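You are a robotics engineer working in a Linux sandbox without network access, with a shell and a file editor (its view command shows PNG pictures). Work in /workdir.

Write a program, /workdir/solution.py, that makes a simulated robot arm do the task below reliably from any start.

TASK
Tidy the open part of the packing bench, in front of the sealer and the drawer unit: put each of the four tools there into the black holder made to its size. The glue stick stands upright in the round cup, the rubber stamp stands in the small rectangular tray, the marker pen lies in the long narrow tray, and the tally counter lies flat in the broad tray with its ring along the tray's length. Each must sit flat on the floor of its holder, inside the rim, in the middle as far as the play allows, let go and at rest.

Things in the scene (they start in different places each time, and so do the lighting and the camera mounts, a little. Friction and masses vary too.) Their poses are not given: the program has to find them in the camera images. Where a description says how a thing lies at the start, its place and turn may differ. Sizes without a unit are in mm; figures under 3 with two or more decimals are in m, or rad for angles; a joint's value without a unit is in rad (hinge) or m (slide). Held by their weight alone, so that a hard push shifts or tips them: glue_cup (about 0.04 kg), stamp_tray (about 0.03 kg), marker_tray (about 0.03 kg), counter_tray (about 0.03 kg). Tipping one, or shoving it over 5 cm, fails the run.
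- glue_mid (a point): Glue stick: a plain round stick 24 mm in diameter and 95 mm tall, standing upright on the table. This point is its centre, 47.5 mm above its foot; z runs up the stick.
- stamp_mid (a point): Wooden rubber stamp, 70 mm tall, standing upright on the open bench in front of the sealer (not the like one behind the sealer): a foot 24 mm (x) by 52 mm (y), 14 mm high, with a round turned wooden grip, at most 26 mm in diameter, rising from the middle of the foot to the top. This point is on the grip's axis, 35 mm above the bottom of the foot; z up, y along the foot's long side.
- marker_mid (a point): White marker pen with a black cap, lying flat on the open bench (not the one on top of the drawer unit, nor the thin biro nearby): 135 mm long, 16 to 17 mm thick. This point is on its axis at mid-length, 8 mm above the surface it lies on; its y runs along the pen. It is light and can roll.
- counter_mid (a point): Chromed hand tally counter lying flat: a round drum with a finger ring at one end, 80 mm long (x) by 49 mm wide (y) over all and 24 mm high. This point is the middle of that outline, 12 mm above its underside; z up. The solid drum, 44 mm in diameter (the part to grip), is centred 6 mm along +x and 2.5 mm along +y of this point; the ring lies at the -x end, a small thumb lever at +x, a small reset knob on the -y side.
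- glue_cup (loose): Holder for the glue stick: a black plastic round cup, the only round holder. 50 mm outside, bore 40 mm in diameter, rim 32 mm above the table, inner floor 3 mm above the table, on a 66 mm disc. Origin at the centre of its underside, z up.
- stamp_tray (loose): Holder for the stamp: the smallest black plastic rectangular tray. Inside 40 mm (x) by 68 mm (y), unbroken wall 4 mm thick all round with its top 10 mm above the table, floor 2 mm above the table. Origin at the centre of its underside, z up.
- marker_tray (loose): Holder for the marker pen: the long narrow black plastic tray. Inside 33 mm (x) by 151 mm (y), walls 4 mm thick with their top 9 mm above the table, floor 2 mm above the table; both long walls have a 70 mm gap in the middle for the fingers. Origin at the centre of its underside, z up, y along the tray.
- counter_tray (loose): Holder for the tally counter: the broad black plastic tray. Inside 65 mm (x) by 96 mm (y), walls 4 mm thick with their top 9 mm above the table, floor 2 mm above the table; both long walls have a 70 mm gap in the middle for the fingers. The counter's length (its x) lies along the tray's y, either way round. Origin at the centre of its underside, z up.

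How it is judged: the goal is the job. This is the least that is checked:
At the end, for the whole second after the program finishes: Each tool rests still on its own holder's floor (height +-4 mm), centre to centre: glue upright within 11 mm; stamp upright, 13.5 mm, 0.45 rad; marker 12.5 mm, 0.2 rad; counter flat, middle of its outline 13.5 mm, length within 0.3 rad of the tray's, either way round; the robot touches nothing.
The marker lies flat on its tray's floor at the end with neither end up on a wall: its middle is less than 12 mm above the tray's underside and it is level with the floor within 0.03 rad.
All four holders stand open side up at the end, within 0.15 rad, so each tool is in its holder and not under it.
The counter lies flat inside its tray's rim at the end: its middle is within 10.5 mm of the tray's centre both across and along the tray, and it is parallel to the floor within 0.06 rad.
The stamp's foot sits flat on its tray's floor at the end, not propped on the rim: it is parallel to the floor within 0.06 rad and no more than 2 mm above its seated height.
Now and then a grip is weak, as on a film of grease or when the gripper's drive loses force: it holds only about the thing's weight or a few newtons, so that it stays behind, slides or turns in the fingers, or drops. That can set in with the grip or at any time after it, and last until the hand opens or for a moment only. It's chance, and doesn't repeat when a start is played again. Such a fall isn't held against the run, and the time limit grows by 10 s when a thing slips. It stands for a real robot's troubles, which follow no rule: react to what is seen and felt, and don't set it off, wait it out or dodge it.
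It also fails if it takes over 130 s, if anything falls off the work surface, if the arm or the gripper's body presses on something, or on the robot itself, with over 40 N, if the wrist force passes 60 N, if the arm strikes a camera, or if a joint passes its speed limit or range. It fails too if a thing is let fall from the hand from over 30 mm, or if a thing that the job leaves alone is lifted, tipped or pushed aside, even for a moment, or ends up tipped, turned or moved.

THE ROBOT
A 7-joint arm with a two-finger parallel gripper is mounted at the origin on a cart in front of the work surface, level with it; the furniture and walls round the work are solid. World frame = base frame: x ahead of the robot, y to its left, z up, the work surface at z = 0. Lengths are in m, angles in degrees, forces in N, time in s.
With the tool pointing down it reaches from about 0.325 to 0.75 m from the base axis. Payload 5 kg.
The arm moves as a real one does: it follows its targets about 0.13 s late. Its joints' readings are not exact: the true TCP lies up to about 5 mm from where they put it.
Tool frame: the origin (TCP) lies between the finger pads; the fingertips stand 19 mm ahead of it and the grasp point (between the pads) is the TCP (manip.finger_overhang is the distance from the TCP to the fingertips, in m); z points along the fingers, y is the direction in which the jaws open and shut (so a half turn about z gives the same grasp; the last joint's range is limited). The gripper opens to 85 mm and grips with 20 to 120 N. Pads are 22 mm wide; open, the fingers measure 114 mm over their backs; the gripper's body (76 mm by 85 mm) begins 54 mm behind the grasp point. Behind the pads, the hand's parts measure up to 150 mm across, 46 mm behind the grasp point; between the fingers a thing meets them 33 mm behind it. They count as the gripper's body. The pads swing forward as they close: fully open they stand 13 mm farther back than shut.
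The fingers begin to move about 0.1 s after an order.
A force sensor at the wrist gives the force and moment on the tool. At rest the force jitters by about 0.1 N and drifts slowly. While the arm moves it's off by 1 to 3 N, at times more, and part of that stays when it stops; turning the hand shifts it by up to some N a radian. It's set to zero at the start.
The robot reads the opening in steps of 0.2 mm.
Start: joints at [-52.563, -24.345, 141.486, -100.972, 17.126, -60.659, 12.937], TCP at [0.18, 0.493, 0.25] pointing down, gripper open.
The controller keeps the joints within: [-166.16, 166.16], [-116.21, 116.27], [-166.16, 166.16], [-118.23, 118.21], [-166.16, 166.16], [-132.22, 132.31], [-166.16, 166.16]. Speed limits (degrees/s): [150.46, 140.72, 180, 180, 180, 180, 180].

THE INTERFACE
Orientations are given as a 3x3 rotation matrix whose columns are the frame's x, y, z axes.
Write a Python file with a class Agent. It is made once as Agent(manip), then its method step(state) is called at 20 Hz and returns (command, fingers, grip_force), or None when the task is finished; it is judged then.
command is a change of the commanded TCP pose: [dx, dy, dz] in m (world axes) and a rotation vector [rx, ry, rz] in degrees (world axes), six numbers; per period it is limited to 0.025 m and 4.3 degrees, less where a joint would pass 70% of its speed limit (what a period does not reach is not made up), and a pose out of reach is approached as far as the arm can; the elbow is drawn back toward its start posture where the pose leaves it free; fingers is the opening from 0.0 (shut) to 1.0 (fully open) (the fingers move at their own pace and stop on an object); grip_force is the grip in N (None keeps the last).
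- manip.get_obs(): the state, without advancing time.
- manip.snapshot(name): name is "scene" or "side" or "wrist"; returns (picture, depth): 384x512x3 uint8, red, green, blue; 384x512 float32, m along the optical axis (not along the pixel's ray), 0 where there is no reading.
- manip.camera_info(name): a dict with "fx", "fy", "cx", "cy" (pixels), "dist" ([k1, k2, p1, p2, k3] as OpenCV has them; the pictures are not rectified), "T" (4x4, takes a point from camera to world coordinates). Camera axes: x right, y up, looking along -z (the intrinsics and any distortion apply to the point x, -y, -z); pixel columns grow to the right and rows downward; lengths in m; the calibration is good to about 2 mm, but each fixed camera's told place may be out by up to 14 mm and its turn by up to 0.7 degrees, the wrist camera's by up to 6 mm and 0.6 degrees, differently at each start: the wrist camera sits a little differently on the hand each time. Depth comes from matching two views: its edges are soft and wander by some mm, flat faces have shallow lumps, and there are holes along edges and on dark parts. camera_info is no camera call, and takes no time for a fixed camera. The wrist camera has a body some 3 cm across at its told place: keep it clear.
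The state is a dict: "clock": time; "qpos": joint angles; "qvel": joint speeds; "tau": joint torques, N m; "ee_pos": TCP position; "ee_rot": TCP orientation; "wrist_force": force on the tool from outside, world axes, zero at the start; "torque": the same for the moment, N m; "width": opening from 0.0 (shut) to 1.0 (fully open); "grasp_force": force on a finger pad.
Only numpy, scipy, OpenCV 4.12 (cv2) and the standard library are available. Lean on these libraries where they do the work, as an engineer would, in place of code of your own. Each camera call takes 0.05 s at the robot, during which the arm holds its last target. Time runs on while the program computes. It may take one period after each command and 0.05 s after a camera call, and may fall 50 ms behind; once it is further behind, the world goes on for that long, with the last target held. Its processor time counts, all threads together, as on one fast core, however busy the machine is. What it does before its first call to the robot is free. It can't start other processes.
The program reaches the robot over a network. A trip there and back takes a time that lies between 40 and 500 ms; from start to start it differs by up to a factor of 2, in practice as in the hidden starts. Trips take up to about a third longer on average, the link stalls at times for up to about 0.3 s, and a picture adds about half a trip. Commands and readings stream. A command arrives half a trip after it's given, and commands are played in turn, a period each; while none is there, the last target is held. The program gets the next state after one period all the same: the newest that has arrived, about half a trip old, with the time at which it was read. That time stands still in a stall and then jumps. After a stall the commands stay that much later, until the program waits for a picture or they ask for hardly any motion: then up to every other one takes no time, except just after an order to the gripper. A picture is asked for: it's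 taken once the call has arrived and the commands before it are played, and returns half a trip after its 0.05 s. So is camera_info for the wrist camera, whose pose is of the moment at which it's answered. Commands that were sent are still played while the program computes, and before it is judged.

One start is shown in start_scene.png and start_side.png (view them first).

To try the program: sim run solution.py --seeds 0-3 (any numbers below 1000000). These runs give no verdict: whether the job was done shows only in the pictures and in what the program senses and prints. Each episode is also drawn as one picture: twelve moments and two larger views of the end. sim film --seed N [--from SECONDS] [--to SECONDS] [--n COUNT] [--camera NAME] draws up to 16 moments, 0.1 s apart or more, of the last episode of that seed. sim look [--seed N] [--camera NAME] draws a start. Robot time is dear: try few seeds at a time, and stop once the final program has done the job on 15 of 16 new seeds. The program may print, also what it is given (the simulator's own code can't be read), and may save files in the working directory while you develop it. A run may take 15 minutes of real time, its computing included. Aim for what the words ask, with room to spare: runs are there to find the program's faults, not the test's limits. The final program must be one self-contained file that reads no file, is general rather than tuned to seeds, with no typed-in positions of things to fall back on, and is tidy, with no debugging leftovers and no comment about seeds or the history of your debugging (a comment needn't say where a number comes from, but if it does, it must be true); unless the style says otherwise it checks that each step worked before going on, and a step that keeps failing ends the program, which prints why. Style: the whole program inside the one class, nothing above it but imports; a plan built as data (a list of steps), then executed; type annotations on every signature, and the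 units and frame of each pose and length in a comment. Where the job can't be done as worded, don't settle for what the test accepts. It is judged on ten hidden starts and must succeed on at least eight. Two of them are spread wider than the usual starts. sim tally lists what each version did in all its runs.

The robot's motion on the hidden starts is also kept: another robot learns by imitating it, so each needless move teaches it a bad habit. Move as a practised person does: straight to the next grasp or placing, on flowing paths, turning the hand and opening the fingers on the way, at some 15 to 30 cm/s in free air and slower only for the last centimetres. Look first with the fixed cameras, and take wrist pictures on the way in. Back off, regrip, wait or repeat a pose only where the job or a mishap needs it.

View /workdir/start_scene.png

View /workdir/start_side.png

```bash
cd /workdir; ls -la; sim --help; sim run --help; sim look --help; sim film --help; nproc; python3 -c "import sys,numpy,scipy,cv2;print(sys.version,numpy.__version__,scipy.__version__,cv2.__version__)"
```

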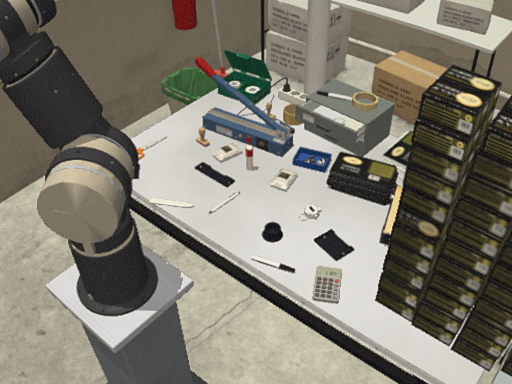

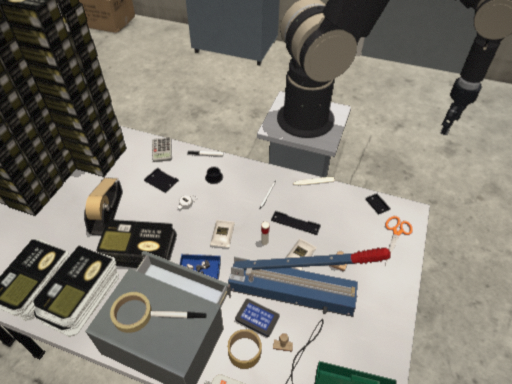

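```text
total 684
drwxr-xr-x  3 agent agent   4096 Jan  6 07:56 .
drwxr-xr-x 23 root  root    4096 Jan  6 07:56 ..
drwxr-xr-x  2 agent agent   4096 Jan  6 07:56 pics
-rw-r--r--  1 agent agent 377432 Jan  1  1970 start_scene.png
-rw-r--r--  1 agent agent 307077 Jan  1  1970 start_side.png
usage: sim [-h] {run,look,film,tally} ...

positional arguments:
  {run,look,film,tally}

options:
  -h, --help            show this help message and exit
usage: sim run [-h] [--seeds SEEDS] [--film] program

positional arguments:
  program

options:
  -h, --help     show this help message and exit
  --seeds SEEDS
  --film
usage: sim look [-h] [--seed SEED] [--camera CAMERA]

options:
  -h, --help       show this help message and exit
  --seed SEED
  --camera CAMERA
usage: sim film [-h] [--seed SEED] [--from START] [--to STOP] [--n N]
                [--camera CAMERA]

options:
  -h, --help       show this help message and exit
  --seed SEED
  --from START
  --to STOP
  --n N
  --camera CAMERA
4
3.13.15 (main, Aug  5 2026, 12:25:43) [GCC 15.3.0] 2.3.5 1.16.1 4.12.0
```

```bash
cd /workdir; mkdir -p data; cat > cap.py <<'E'
import numpy as np, pickle, time, os
class Agent:
    def __init__(s, m):
        s.m=m
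    def step(s, st):
        m=s.m
        d={'st':st}
        for n in ('scene','side','wrist'):
            t=m.get_obs()['clock']
            d[n]=(m.snapshot(n), m.camera_info(n))
            print(n,t,m.get_obs()['clock'])
        k=len(os.listdir('/workdir/data'))
        pickle.dump(d,open('/workdir/data/cap%02d.pkl'%k,'wb'))
        if k==0:
            print(st); print([ (n,d[n][1]) for n in ('scene','side','wrist')]); print(dir(m), m.finger_overhang)
        return None
E
time sim run cap.py --seeds 0-0; ls pics data
```

```text
seed 0: ran (1.88 s)
  peaks (forces smoothed over 0.04 s; joint_speed as a share of its limit): {'wrist_N': 0.04, 'joint_speed': 0.0}
  printed:
    scene 0.0 0.1333
    side 0.1333 0.2667
    wrist 0.2667 0.5417
    {'clock': 0.0, 'qpos': array([ -52.56307939,  -24.3696417 ,  141.4952782 , -100.97483332,
             17.12844912,  -60.65952586,   12.93798296]), 'qvel': array([-0.08083043, -0.03503408, -0.07177303,  0.01824057,  0.05318896,
            0.11627897,  0.01073681]), 'tau': array([-4.21800854e-02,  5.51464203e+01, -1.13485410e+01,  2.70908221e+01,
           -1.45658903e+00, -1.05753926e-03,  1.20828732e-02]), 'ee_pos': array([0.17988335, 0.49311544, 0.25013445]), 'ee_rot': array([[ 3.42657905e-01,  9.39460234e-01,  1.72719405e-04],
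           [ 9.39460161e-01, -3.42657787e-01, -4.97520554e-04],
           [-4.08217127e-04,  3.32742351e-04, -9.99999861e-01]]), 'wrist_force': array([0., 0., 0.]), 'torque': array([-0.00161771, -0.0010464 , -0.0024333 ]), 'grasp_force': 0.0, 'width': 1.0009484777517563}
    [('scene', {'fx': 517.9022126213097, 'fy': 517.9022126213097, 'cx': 251.8046688271228, 'cy': 190.68256767090733, 'dist': array([-0.20407578,  0.        ,  0.        ,  0.        ,  0.        ]), 'T': array([[ 0.64976405,  0.51203532, -0.56180647, -0.44653414],
           [-0.75946889,  0.4063469 , -0.50802479, -0.92491488],
           [-0.03183832,  0.75677079,  0.65290451,  1.14970654],
           [ 0.        ,  0.        ,  0.        ,  1.        ]])}), ('side', {'fx': 432.1052868484994, 'fy': 432.1052868484994, 'cx': 247.3260185628894, 'cy': 191.89535871262436, 'dist': array([-0.00259104,  0.        ,  0.        ,  0.        ,  0.        ]), 'T': array([[-0.38977235, -0.6935019 ,  0.6059147 ,  1.34888344],
           [ 0.92090669, -0.29145233,  0.25881733,  0.28915069],
           [-0.00289505,  0.65887074,  0.7522506 ,  1.12804422],
           [ 0.        ,  0.        ,  0.        ,  1.        ]])}), ('wrist', {'fx': 359.0000442592549, 'fy': 359.0000442592549, 'cx': 252.42581699219326, 'cy': 193.73305508000976, 'dist': array([-0.02327357,  0.        ,  0.        ,  0.        ,  0.        ]), 'T': array([[ 9.39200053e-01,  3.25346039e-01,  1.09787134e-01,
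             1.96169719e-01],
           [-3.43370302e-01,  8.90186729e-01,  2.99440185e-01,
             5.74109185e-01],
           [-3.09371697e-04, -3.18931879e-01,  9.47777591e-01,
             3.73230419e-01],
           [ 0.00000000e+00,  0.00000000e+00,  0.00000000e+00,
             1.00000000e+00]])})]
    ['PlanningError', '__class__', '__delattr__', '__dict__', '__dir__', '__doc__', '__eq__', '__format__', '__ge__', '__getattribute__', '__getstate__', '__gt__', '__hash__', '__init__', '__init_subclass__', '__le__', '__lt__', '__module__', '__ne__', '__new__', '__reduce__', '__reduce_ex__', '__repr__', '__setattr__', '__sizeof__', '__str__', '__subclasshook__', '__weakref__', 'camera_info', 'finger_overhang', 'get_obs', 'snapshot'] 0.019
1 run
data:
cap00.pkl

pics:

real	0m6.837s
user	0m0.036s
sys	0m0.000s
```

```bash
cd /workdir; sim run cap.py --seeds 1-11 | grep -v peaks | head -80; sim tally; cat > v.py <<'E'
import pickle,cv2,numpy as np,glob
fs=sorted(glob.glob('data/cap*.pkl'))
for n in ('scene','side'):
    ims=[pickle.load(open(f,'rb'))[n][0][0][:,:,::-1] for f in fs]
    cv2.imwrite(f'pics/all_{n}.png',np.vstack([np.hstack(ims[i:i+3]) for i in range(0,12,3)]))
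E
python3 v.py
```

```text
seed 1: ran (1.8 s)
  printed:
    scene 0.0 0.1083
    side 0.1083 0.2667
    wrist 0.2667 0.4667
seed 2: ran (1.77 s)
  printed:
    scene 0.0 0.1167
    side 0.1167 0.2583
    wrist 0.2583 0.45
seed 3: ran (1.78 s)
  printed:
    scene 0.0 0.1083
    side 0.1083 0.25
    wrist 0.25 0.45
seed 4: ran (1.84 s)
  printed:
    scene 0.0 0.125
    side 0.125 0.2833
    wrist 0.2833 0.5
seed 5: ran (1.97 s)
  printed:
    scene 0.0 0.15
    side 0.15 0.325
    wrist 0.325 0.6167
seed 6: ran (1.93 s)
  printed:
    scene 0.0 0.1417
    side 0.1417 0.3167
    wrist 0.3167 0.5917
seed 7: ran (1.92 s)
  printed:
    scene 0.0 0.1333
    side 0.1333 0.3167
    wrist 0.3167 0.575
seed 8: ran (1.93 s)
  printed:
    scene 0.0 0.15
    side 0.15 0.325
    wrist 0.325 0.5917
seed 9: ran (1.88 s)
  printed:
    scene 0.0 0.1333
    side 0.1333 0.2917
    wrist 0.2917 0.5417
seed 10: ran (1.77 s)
  printed:
    scene 0.0 0.1083
    side 0.1083 0.2417
    wrist 0.2417 0.45
seed 11: ran (1.78 s)
  printed:
    scene 0.0 0.1167
    side 0.1167 0.25
    wrist 0.25 0.4583
11 run
version 1, cap.py: 12 runs, on seeds 0-11; peak wrist force 0 N, highest fall 0 mm
The program as it stands hasn't run.
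```

View /workdir/pics/all_scene.png

View /workdir/pics/all_side.png

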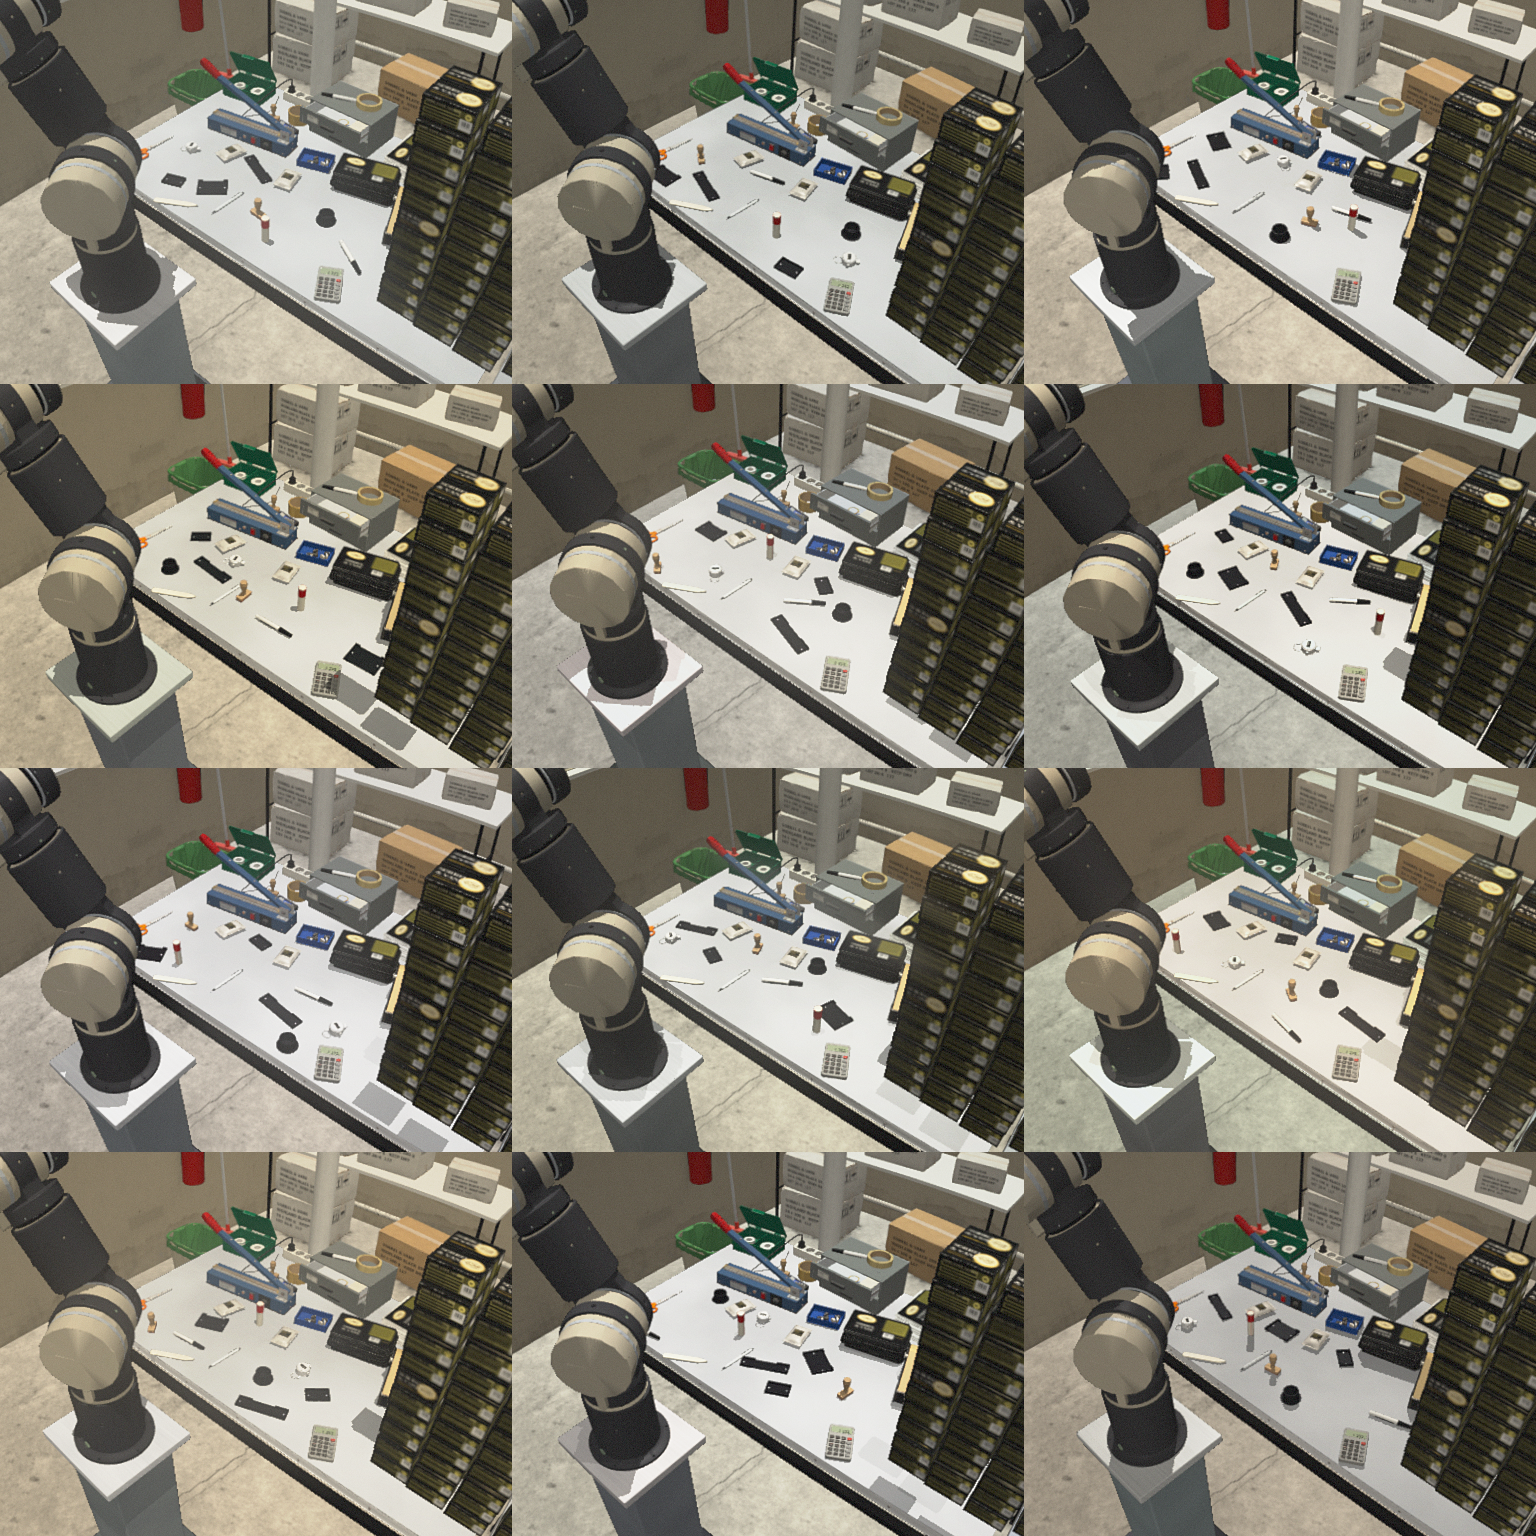

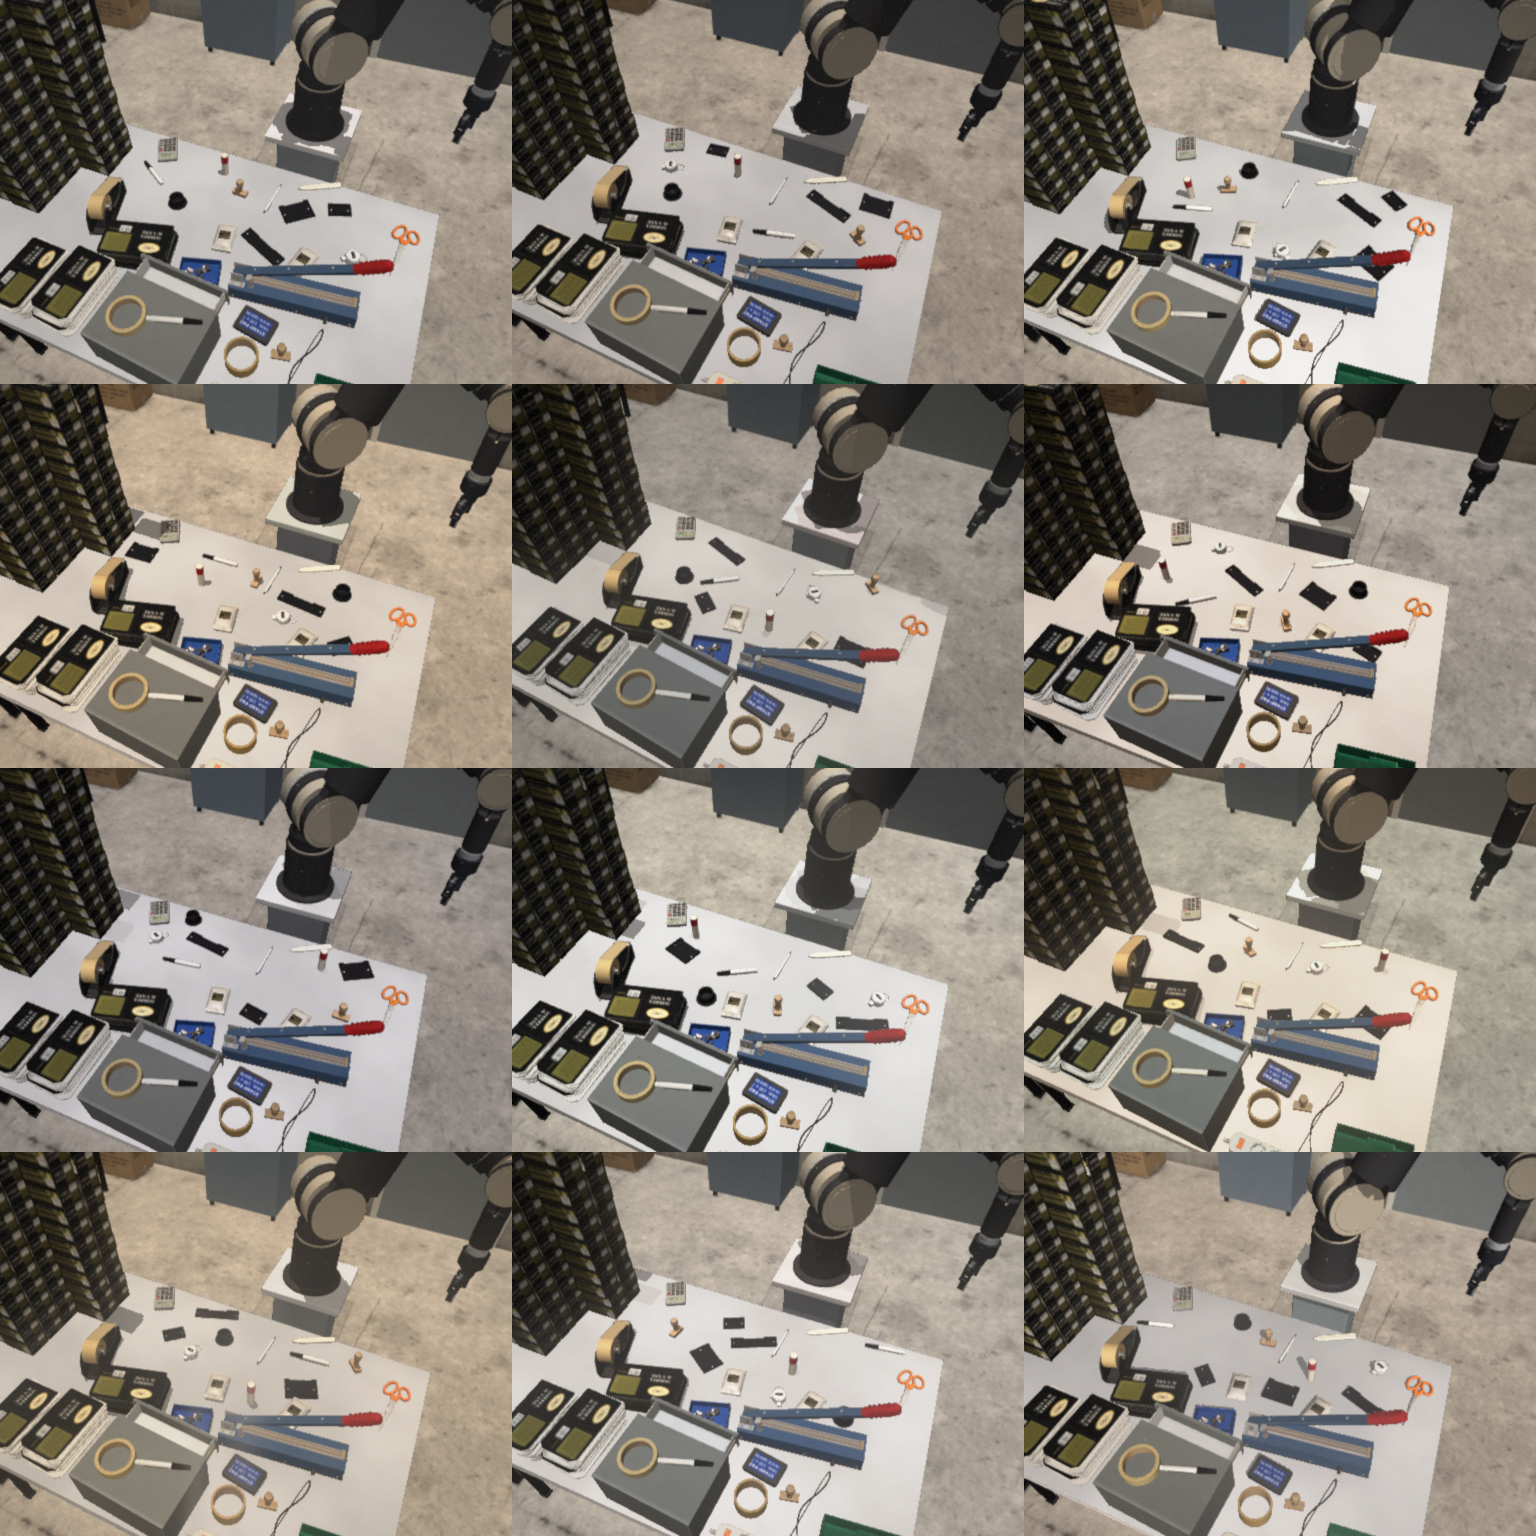

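```bash
cd /workdir; cat > lib.py <<'E'
import pickle,cv2,numpy as np,glob
def K(c): return np.array([[c['fx'],0,c['cx']],[0,c['fy'],c['cy']],[0,0,1.]])
def rays(c):
    u,v=np.meshgrid(np.arange(512.),np.arange(384.))
    p=cv2.undistortPointsIter(np.stack([u,v],-1).reshape(-1,1,2),K(c),np.array(c['dist']),None,None,(3,20,1e-6)).reshape(384,512,2)
    return np.dstack([p[...,0],-p[...,1],-np.ones((384,512))])
def cloud(d,c):
    T=c['T']; return (rays(c)*d[...,None])@T[:3,:3].T+T[:3,3]
def proj(P,c):
    T=c['T'];q=(P-T[:3,3])@T[:3,:3]
    x=q[...,0]/-q[...,2];y=q[...,1]/q[...,2]
    f=1+c['dist'][0]*(x*x+y*y)
    return np.stack([c['fx']*x*f+c['cx'],c['fy']*y*f+c['cy']],-1)
def ortho(im,c,z=0,res=0.001,X=(0.2,0.85),Y=(-0.55,0.55)):
    xs=np.arange(X[1],X[0],-res);ys=np.arange(Y[1],Y[0],-res)
    y,x=np.meshgrid(ys,xs)
    uv=proj(np.dstack([x,y,x*0+z]),c).astype(np.float32)
    return cv2.remap(im,uv[...,0],uv[...,1],cv2.INTER_LINEAR)
def grid(o,res=0.001,X=(0.2,0.85),Y=(-0.55,0.55)):
    o=o.copy()
    for x in np.arange(0.2,0.85,0.1):
        r=int((X[1]-x)/res);cv2.line(o,(0,r),(o.shape[1],r),(0,200,0),1);cv2.putText(o,'%.1f'%x,(0,r),0,0.4,(0,0,255))
    for y in np.arange(-0.5,0.55,0.1):
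        r=int((Y[1]-y)/res);cv2.line(o,(r,0),(r,o.shape[0]),(0,200,0),1);cv2.putText(o,'%.1f'%y,(r,12),0,0.4,(0,0,255))
    return o
E
cat > v2.py <<'E'
from lib import *
d=pickle.load(open('data/cap00.pkl','rb'))
rows=[]
for n in ('scene','side'):
    (im,dep),c=d[n]
    P=cloud(dep,c)
    h=cv2.applyColorMap(np.clip((P[...,2]+0.02)/0.08*255,0,255).astype(np.uint8),cv2.COLORMAP_TURBO);h[dep==0]=0
    rows.append(np.hstack([grid(ortho(im[:,:,::-1],c)),ortho(h,c)]))
cv2.imwrite('pics/o.png',np.vstack(rows))
E
python3 v2.py
```

View /workdir/pics/o.png

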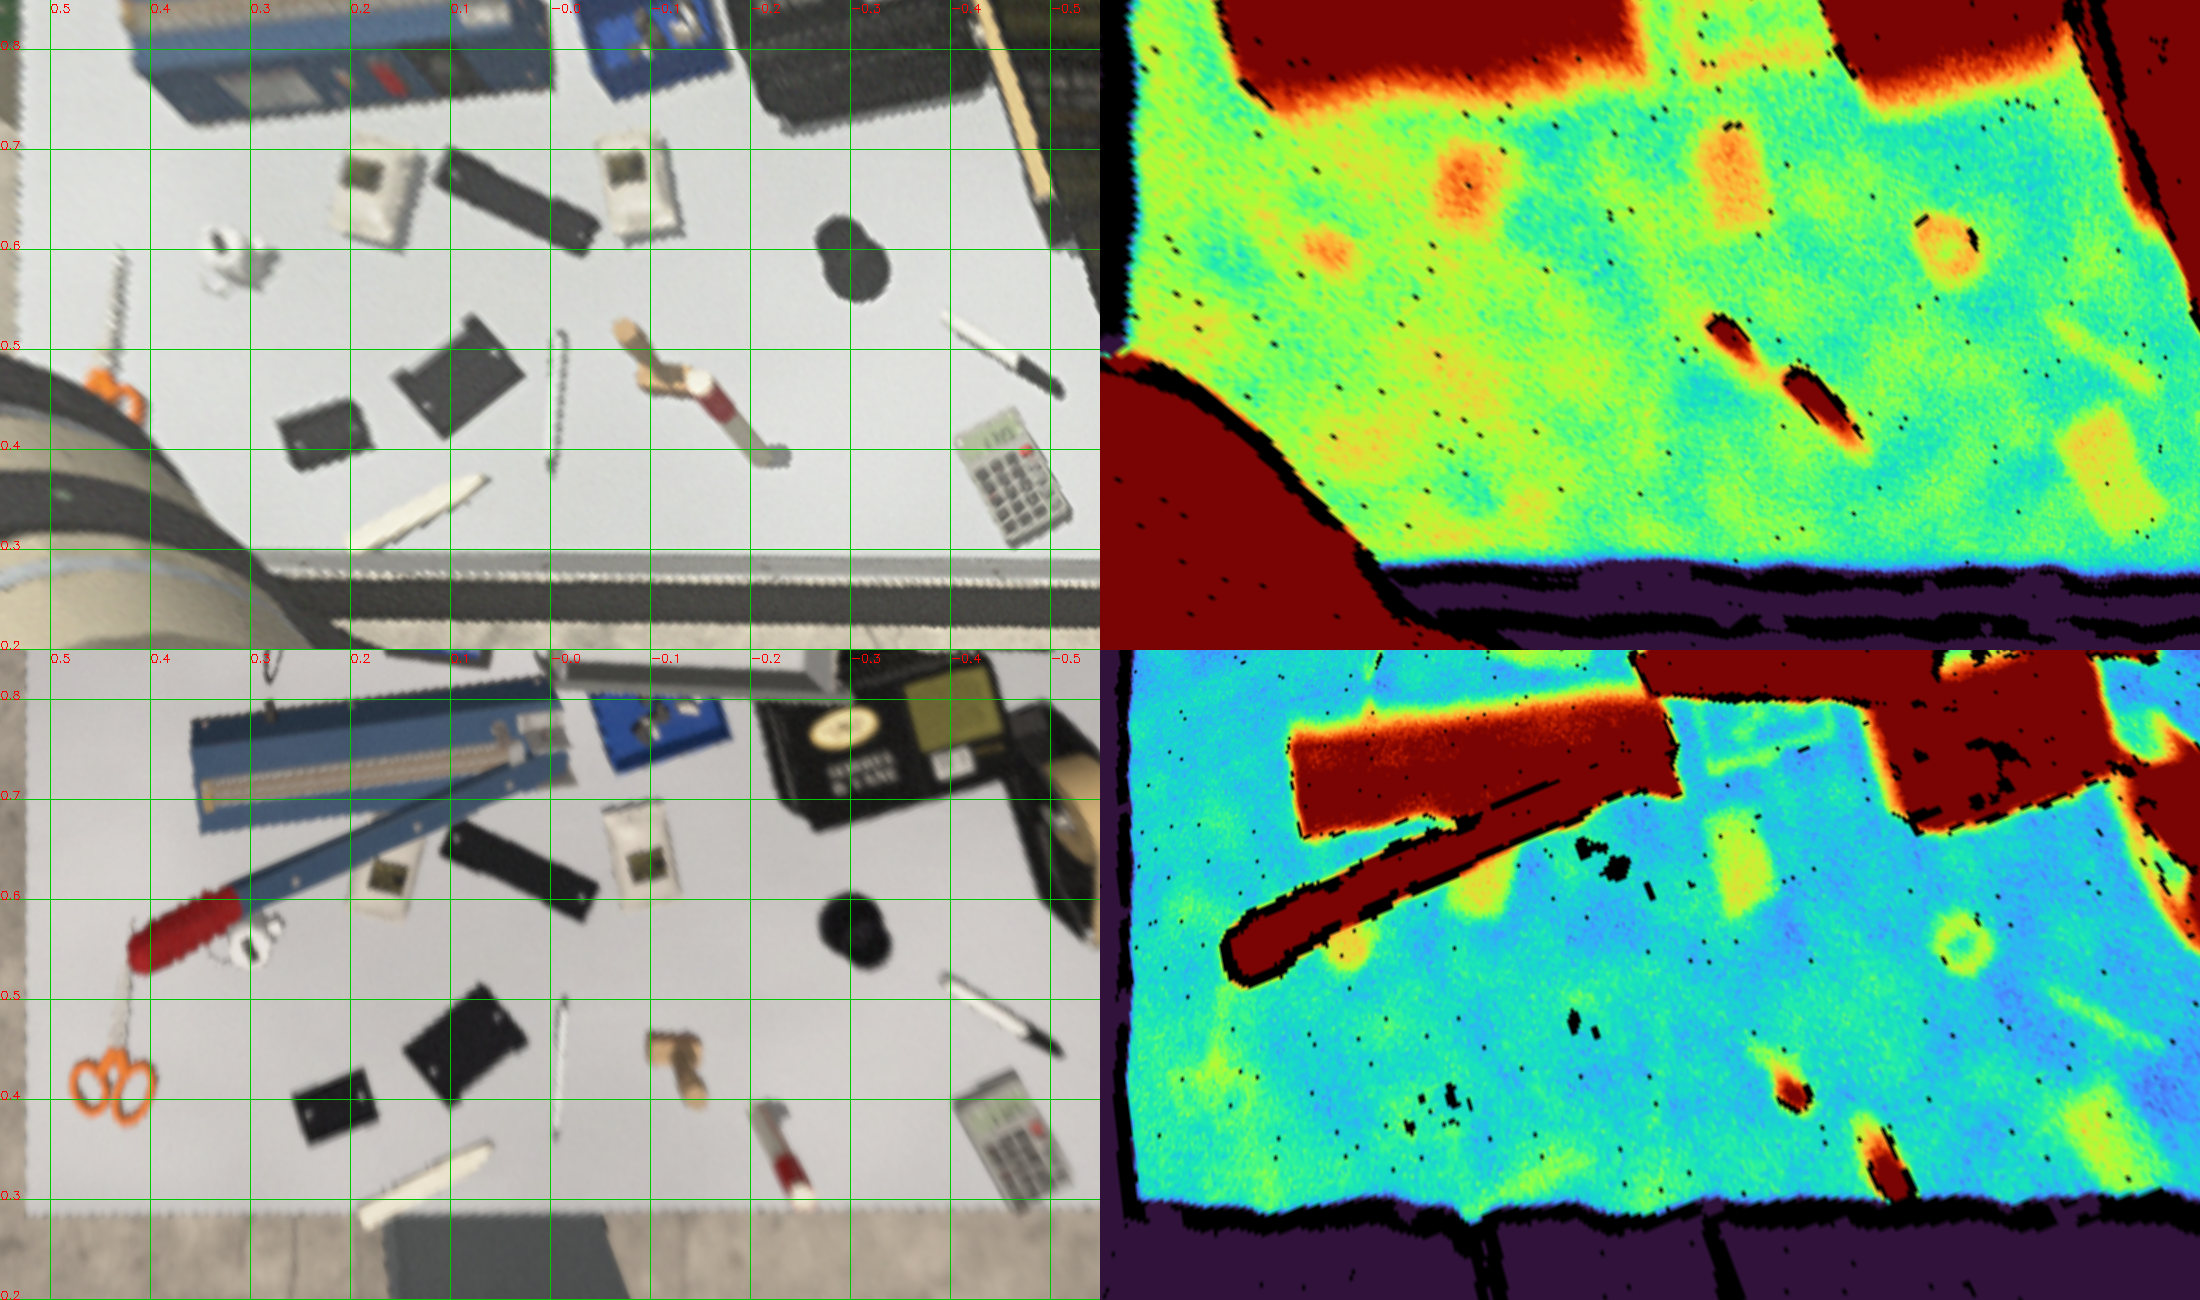

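```bash
cd /workdir; cat > ex.py <<'E'
import numpy as np, pickle
from scipy.spatial.transform import Rotation as R
def down(yaw):
    a=np.radians(yaw);c,s=np.cos(a),np.sin(a)
    return np.array([[c,s,0],[s,-c,0],[0,0,-1.]])
class Agent:
    def __init__(s, m):
        s.m=m; s.g=s.run(); s.log=[]; s.pics=[]; s.f=1.0
    def step(s, st):
        s.st=st
        c=next(s.g,None)
        if c is None:
            pickle.dump((s.log,s.pics),open('/workdir/data/ex0.pkl','wb')); return None
        s.log.append((st,s.p.copy(),s.R.copy(),s.f))
        return c,s.f,None
    def go(s,p,yaw,v=0.25):
        p0=s.p.copy();R0=s.R.copy();p=np.array(p)
        rv=R.from_matrix(down(yaw)@R0.T).as_rotvec()
        T=max(np.linalg.norm(p-p0)/v*1.5,np.linalg.norm(rv)/1.2*1.5,0.4);n=int(T*20)+1;u0=0
        for i in range(1,n+1):
            t=i/n;u=t*t*(3-2*t);d=u-u0;u0=u
            s.p=p0+u*(p-p0);s.R=R.from_rotvec(rv*u).as_matrix()@R0
            yield np.r_[d*(p-p0),np.degrees(rv*d)]
    def pic(s,w=8):
        for i in range(w): yield np.zeros(6)
        a=s.m.get_obs();im=s.m.snapshot('wrist');b=s.m.get_obs();c=s.m.camera_info('wrist');e=s.m.get_obs()
        s.pics.append((im,c,a,b,e))
        print(a['clock'],b['clock'],e['clock'],np.round(e['ee_pos']-s.p,4),np.round(e['qpos']),np.round(e['wrist_force'],1))
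    def run(s):
        s.p=s.st['ee_pos'].copy();s.R=s.st['ee_rot'].copy()
        yield from s.pic(0)
        for p,y,f in [((.56,.30,.14),100,1),((.56,.30,.08),150,1),((.42,.2,.14),90,.6),((.45,.08,.14),20,.3),((.6,.03,.14),-30,0),((.45,-.12,.16),0,1),((.39,-.21,.16),-60,1),((.57,-.3,.15),-90,.6),((.48,-.42,.15),-170,.5)]:
            s.f=f
            yield from s.go(p,y)
            yield from s.pic()
E
sim run ex.py --seeds 0-0; ls pics; cat > v3.py <<'E'
from lib import *
log,pics=pickle.load(open('data/ex0.pkl','rb'))
rows=[]
for (im,dep),c,a,b,e in pics:
    P=cloud(dep,c)
    h=cv2.applyColorMap(np.clip((P[...,2]+0.02)/0.08*255,0,255).astype(np.uint8),cv2.COLORMAP_TURBO);h[dep==0]=0
    rows.append(np.hstack([im[:,:,::-1],h]))
    H=np.eye(4);H[:3,:3]=e['ee_rot'];H[:3,3]=e['ee_pos']
    print(np.round((np.linalg.inv(H)@c['T'])[:3].ravel(),4), dep[dep>0].min())
cv2.imwrite('pics/o.png',np.vstack([np.hstack(rows[i:i+2]) for i in range(0,10,2)]))
E
python3 v3.py
```

View /workdir/pics/o.png

```text
seed 0: ran (20.87 s)
  peaks (forces smoothed over 0.04 s; joint_speed as a share of its limit): {'wrist_N': 2.23, 'joint_speed': 0.38}
  printed:
    0.0 0.1333 0.2 [0. 0. 0.] [ -53.  -24.  141. -101.   17.  -61.   13.] [-0.2 -0.1 -0.2]
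    3.25 3.4667 3.55 [-0.      0.0004  0.0005] [-114.  -46.  158.  -81.   19.  -57.  -61.] [-4.9 -0.3 -0.2]
    5.05 5.2167 5.2917 [0.0002 0.0004 0.0005] [-116.  -50.  162.  -82.   18.  -50. -110.] [-10.3  -5.9  -0. ]
    7.05 7.2167 7.2917 [ 0.0002 -0.0004  0.0001] [ -91.  -35.  135. -117.   38.  -42.  -70.] [-3.3  0.5 -0.4]
    9.2417 9.4167 9.525 [0.     0.0004 0.0003] [-103.  -47.  120. -116.   55.  -51.  -34.] [ 6.1 -4.4  0. ]
    11.025 11.1833 11.2583 [0.0003 0.0025 0.0016] [-126.  -57.  127.  -87.   50.  -62.   19.] [  6.  -12.2  -0.3]
    12.9667 13.1417 13.2083 [-0.0001 -0.0001 -0.0001] [-129.  -33.  133. -117.   34.  -45.  -18.] [ 7.3 -7.5  0.1]
    14.9583 15.1417 15.2083 [0.0001 0.0003 0.0003] [-138.  -46.  115. -118.   54.  -53.    6.] [  3.8 -15.7  -0.1]
    16.8667 17.0667 17.1417 [0.0007 0.001  0.0009] [-160.  -64.  122.  -75.   54.  -70.   49.] [ -0.1 -17.3   0.2]
    19.2917 19.4667 19.5417 [-0.0076  0.0326  0.0019] [-166.  -66.  114.  -84.   61.  -70.  110.] [-10.2 -11.6  -0.1]
seed 0 drawn, picture: /workdir/pics/film_13_0.png
1 run
all_scene.png
all_side.png
film_13_0.png
o.png
[-8.000e-04  9.479e-01  3.186e-01  8.160e-02  1.000e+00  5.000e-04
  8.000e-04 -1.240e-02  6.000e-04  3.186e-01 -9.479e-01 -1.231e-01] 0.081284426
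[-7.000e-04  9.479e-01  3.184e-01  8.160e-02  1.000e+00  5.000e-04
  7.000e-04 -1.240e-02  5.000e-04  3.184e-01 -9.479e-01 -1.232e-01] 0.08097856
[-8.000e-04  9.479e-01  3.186e-01  8.160e-02  1.000e+00  5.000e-04
  8.000e-04 -1.240e-02  6.000e-04  3.186e-01 -9.479e-01 -1.231e-01] 0.08062543
[-8.000e-04  9.479e-01  3.187e-01  8.160e-02  1.000e+00  5.000e-04
  8.000e-04 -1.240e-02  6.000e-04  3.187e-01 -9.479e-01 -1.231e-01] 0.08119323
[-8.000e-04  9.479e-01  3.185e-01  8.160e-02  1.000e+00  5.000e-04
  9.000e-04 -1.240e-02  7.000e-04  3.185e-01 -9.479e-01 -1.231e-01] 0.08142675
[-8.000e-04  9.479e-01  3.186e-01  8.160e-02  1.000e+00  5.000e-04
  8.000e-04 -1.240e-02  6.000e-04  3.186e-01 -9.479e-01 -1.231e-01] 0.08121471
[-8.000e-04  9.479e-01  3.186e-01  8.160e-02  1.000e+00  5.000e-04
  8.000e-04 -1.240e-02  6.000e-04  3.186e-01 -9.479e-01 -1.231e-01] 0.08120846
[-8.000e-04  9.479e-01  3.186e-01  8.160e-02  1.000e+00  5.000e-04
  8.000e-04 -1.240e-02  6.000e-04  3.186e-01 -9.479e-01 -1.231e-01] 0.08071133
[-8.000e-04  9.479e-01  3.186e-01  8.160e-02  1.000e+00  5.000e-04
  8.000e-04 -1.240e-02  6.000e-04  3.186e-01 -9.479e-01 -1.231e-01] 0.08125112
[-8.000e-04  9.479e-01  3.186e-01  8.160e-02  1.000e+00  5.000e-04
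  8.000e-04 -1.240e-02  6.000e-04  3.186e-01 -9.479e-01 -1.231e-01] 0.08120581
```

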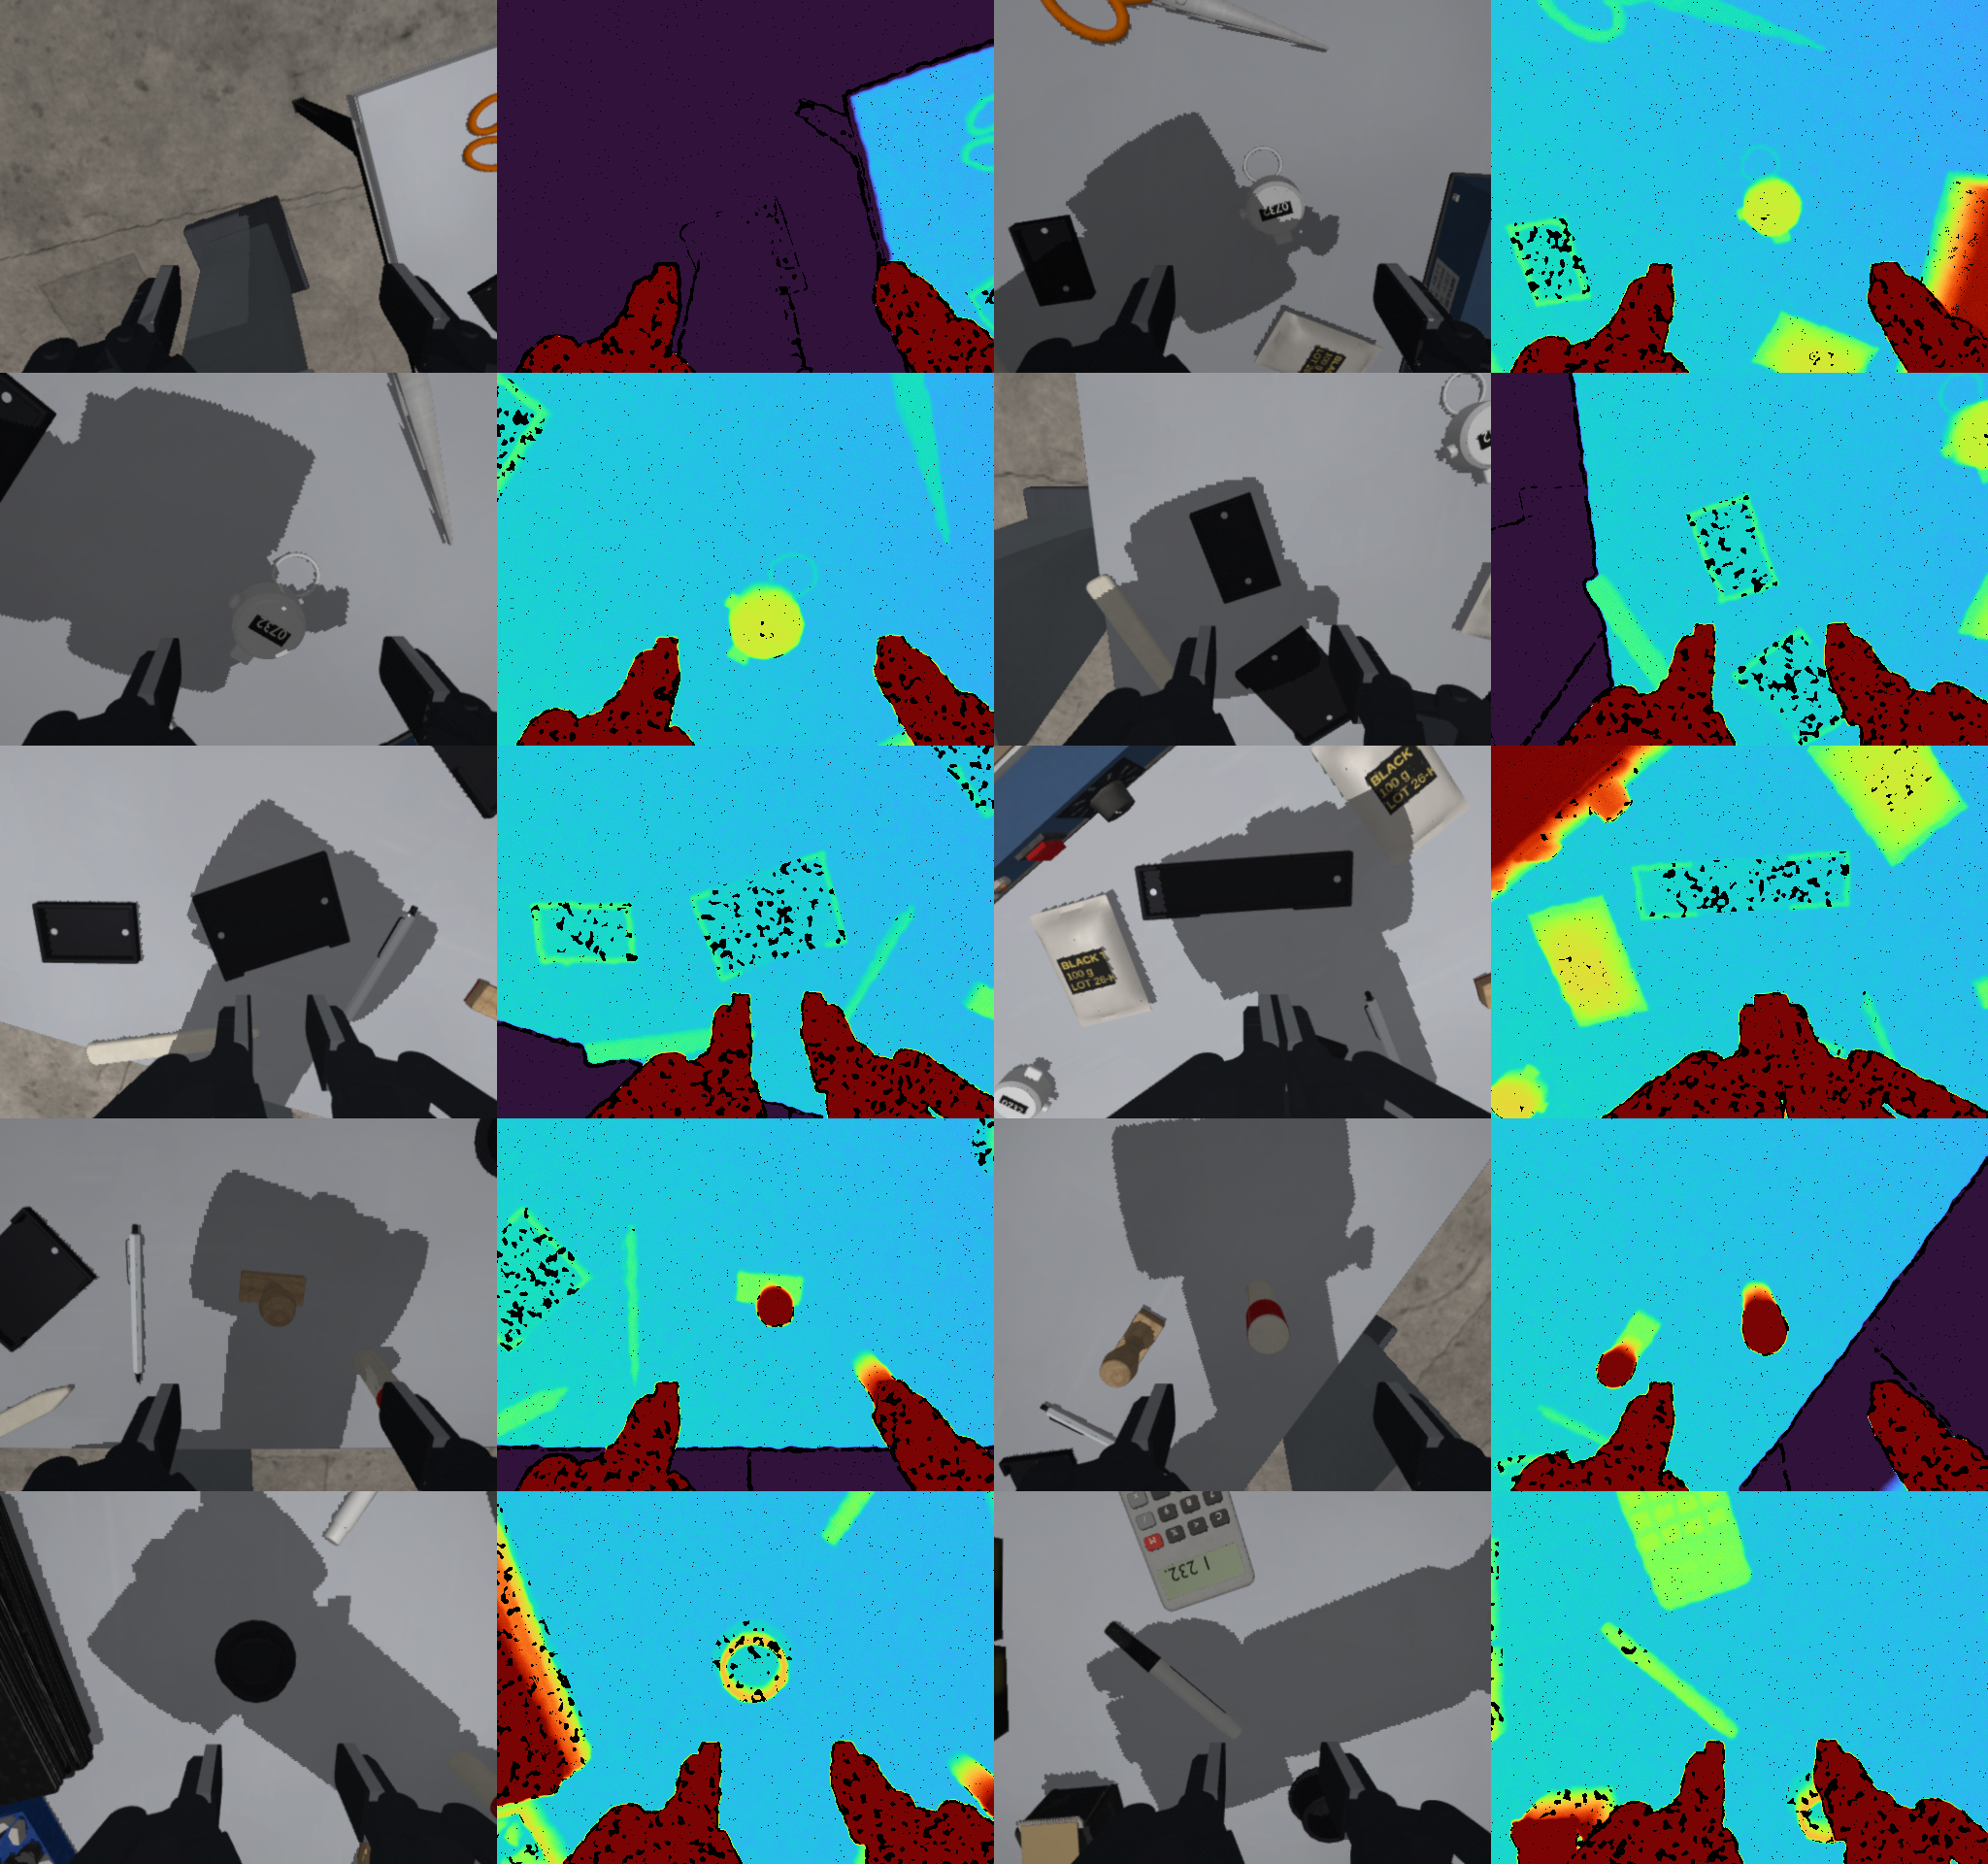

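View /workdir/pics/film_13_0.png

```bash
cd /workdir; cat > kin.py <<'E'
import pickle,numpy as np,itertools
from scipy.spatial.transform import Rotation as R
from scipy.optimize import least_squares
log,pics=pickle.load(open('data/ex0.pkl','rb'))
Q=np.radians([l[0]['qpos'] for l in log]);P=np.array([l[0]['ee_pos'] for l in log]);RR=np.array([l[0]['ee_rot'] for l in log])
def fk(q,L,sg,off):
    M=np.tile(np.eye(3),(len(q),1,1));p=np.zeros((len(q),3))
    for i in range(7):
        ax=np.array([0,0,1.]) if i%2==0 else np.array([0,1.,0])
        M=M@R.from_rotvec(np.outer(q[:,i]*sg[i],ax)).as_matrix()
        if i%2==0: p=p+M[:,:,2]*L[i//2]
    return p,M@R.from_rotvec([0,0,off]).as_matrix()
best=[]
for sg in itertools.product([1,-1],repeat=7):
  for off in (0,np.pi/2,np.pi,-np.pi/2):
   for b in (0,np.pi):
    p,M=fk(Q[::10]+[b,0,0,0,0,0,0],[0,0,0,0],sg,off);best.append((np.abs(M-RR[::10]).mean(),sg,off,b))
best.sort();print(best[:6])
for e,sg,off,b in best[:4]:
    r=least_squares(lambda L:(fk(Q+[b,0,0,0,0,0,0],L,sg,off)[0]-P).ravel(),[.3,.4,.4,.3]);print(sg,off,b,r.x,np.abs(r.fun).max())
E
python3 kin.py
```

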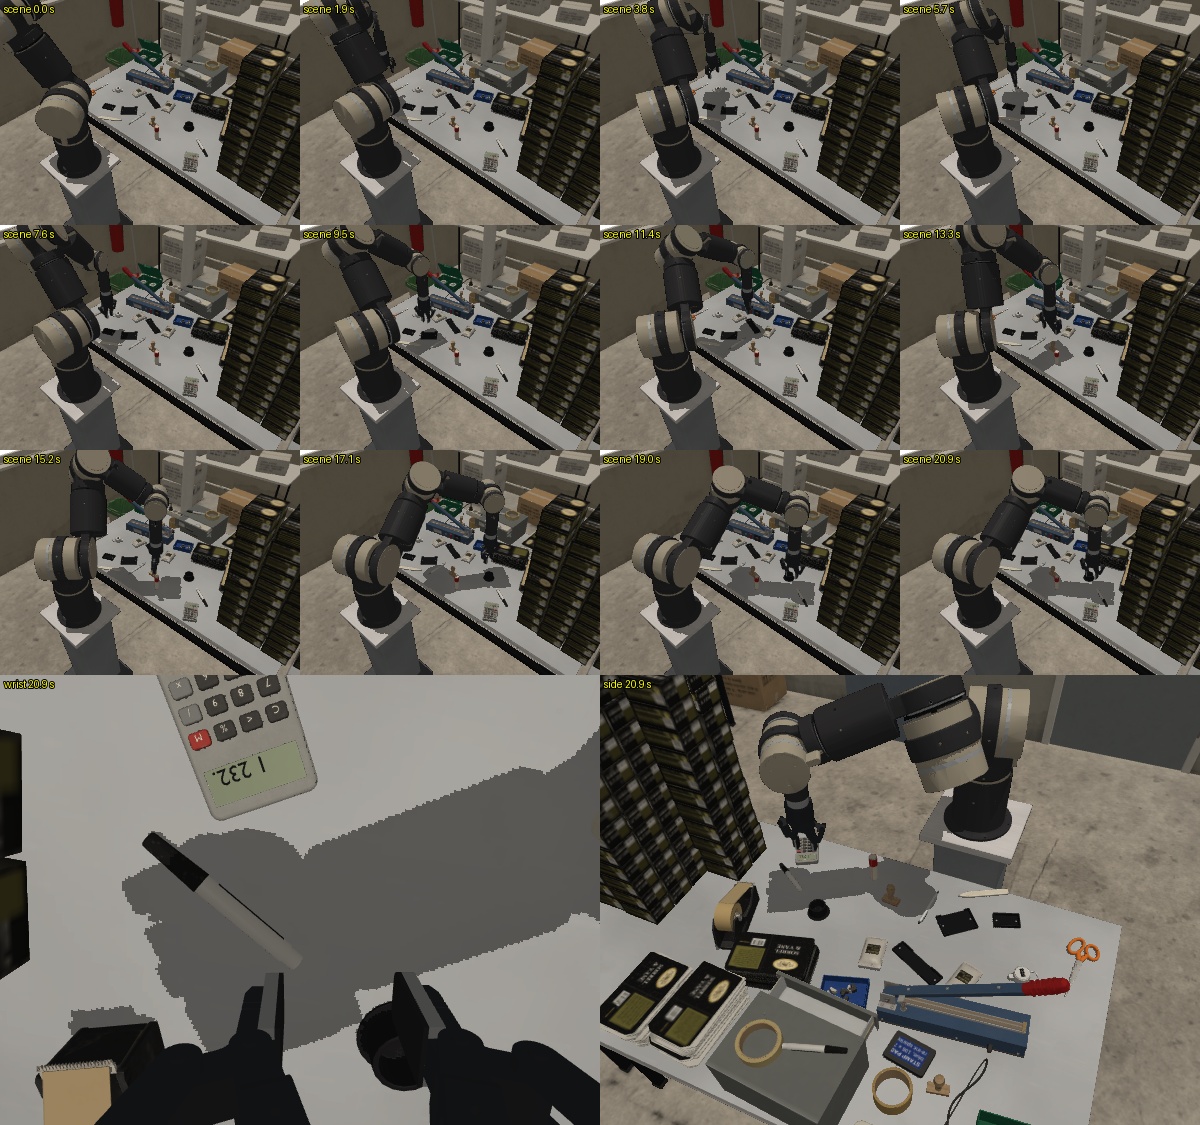

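```text
[(np.float64(5.9637062018401196e-05), (1, -1, 1, 1, 1, 1, 1), 0, 3.141592653589793), (np.float64(5.963706201845891e-05), (1, 1, 1, -1, 1, -1, 1), 3.141592653589793, 0), (np.float64(0.0019934461799238344), (1, 1, 1, -1, 1, -1, 1), 0, 3.141592653589793), (np.float64(0.001993446179923891), (1, -1, 1, 1, 1, 1, 1), 3.141592653589793, 0), (np.float64(0.22175654037591136), (1, 1, -1, -1, -1, -1, 1), -1.5707963267948966, 0), (np.float64(0.2217565403759114), (1, -1, -1, 1, -1, 1, 1), 1.5707963267948966, 3.141592653589793)]
(1, -1, 1, 1, 1, 1, 1) 0 3.141592653589793 [-2.42606312  0.18443455  0.57229475 -2.77399809] 0.16502533009308953
(1, 1, 1, -1, 1, -1, 1) 3.141592653589793 0 [-2.42606283  0.18443455  0.57229475 -2.77399781] 0.1650253302942032
(1, 1, 1, -1, 1, -1, 1) 0 3.141592653589793 [ 2.81253035 -0.17631213 -0.57253988  2.86508397] 0.1825438641785499
(1, -1, 1, 1, 1, 1, 1) 3.141592653589793 0 [ 2.81253044 -0.17631212 -0.57253988  2.86508407] 0.18254386413704976
```

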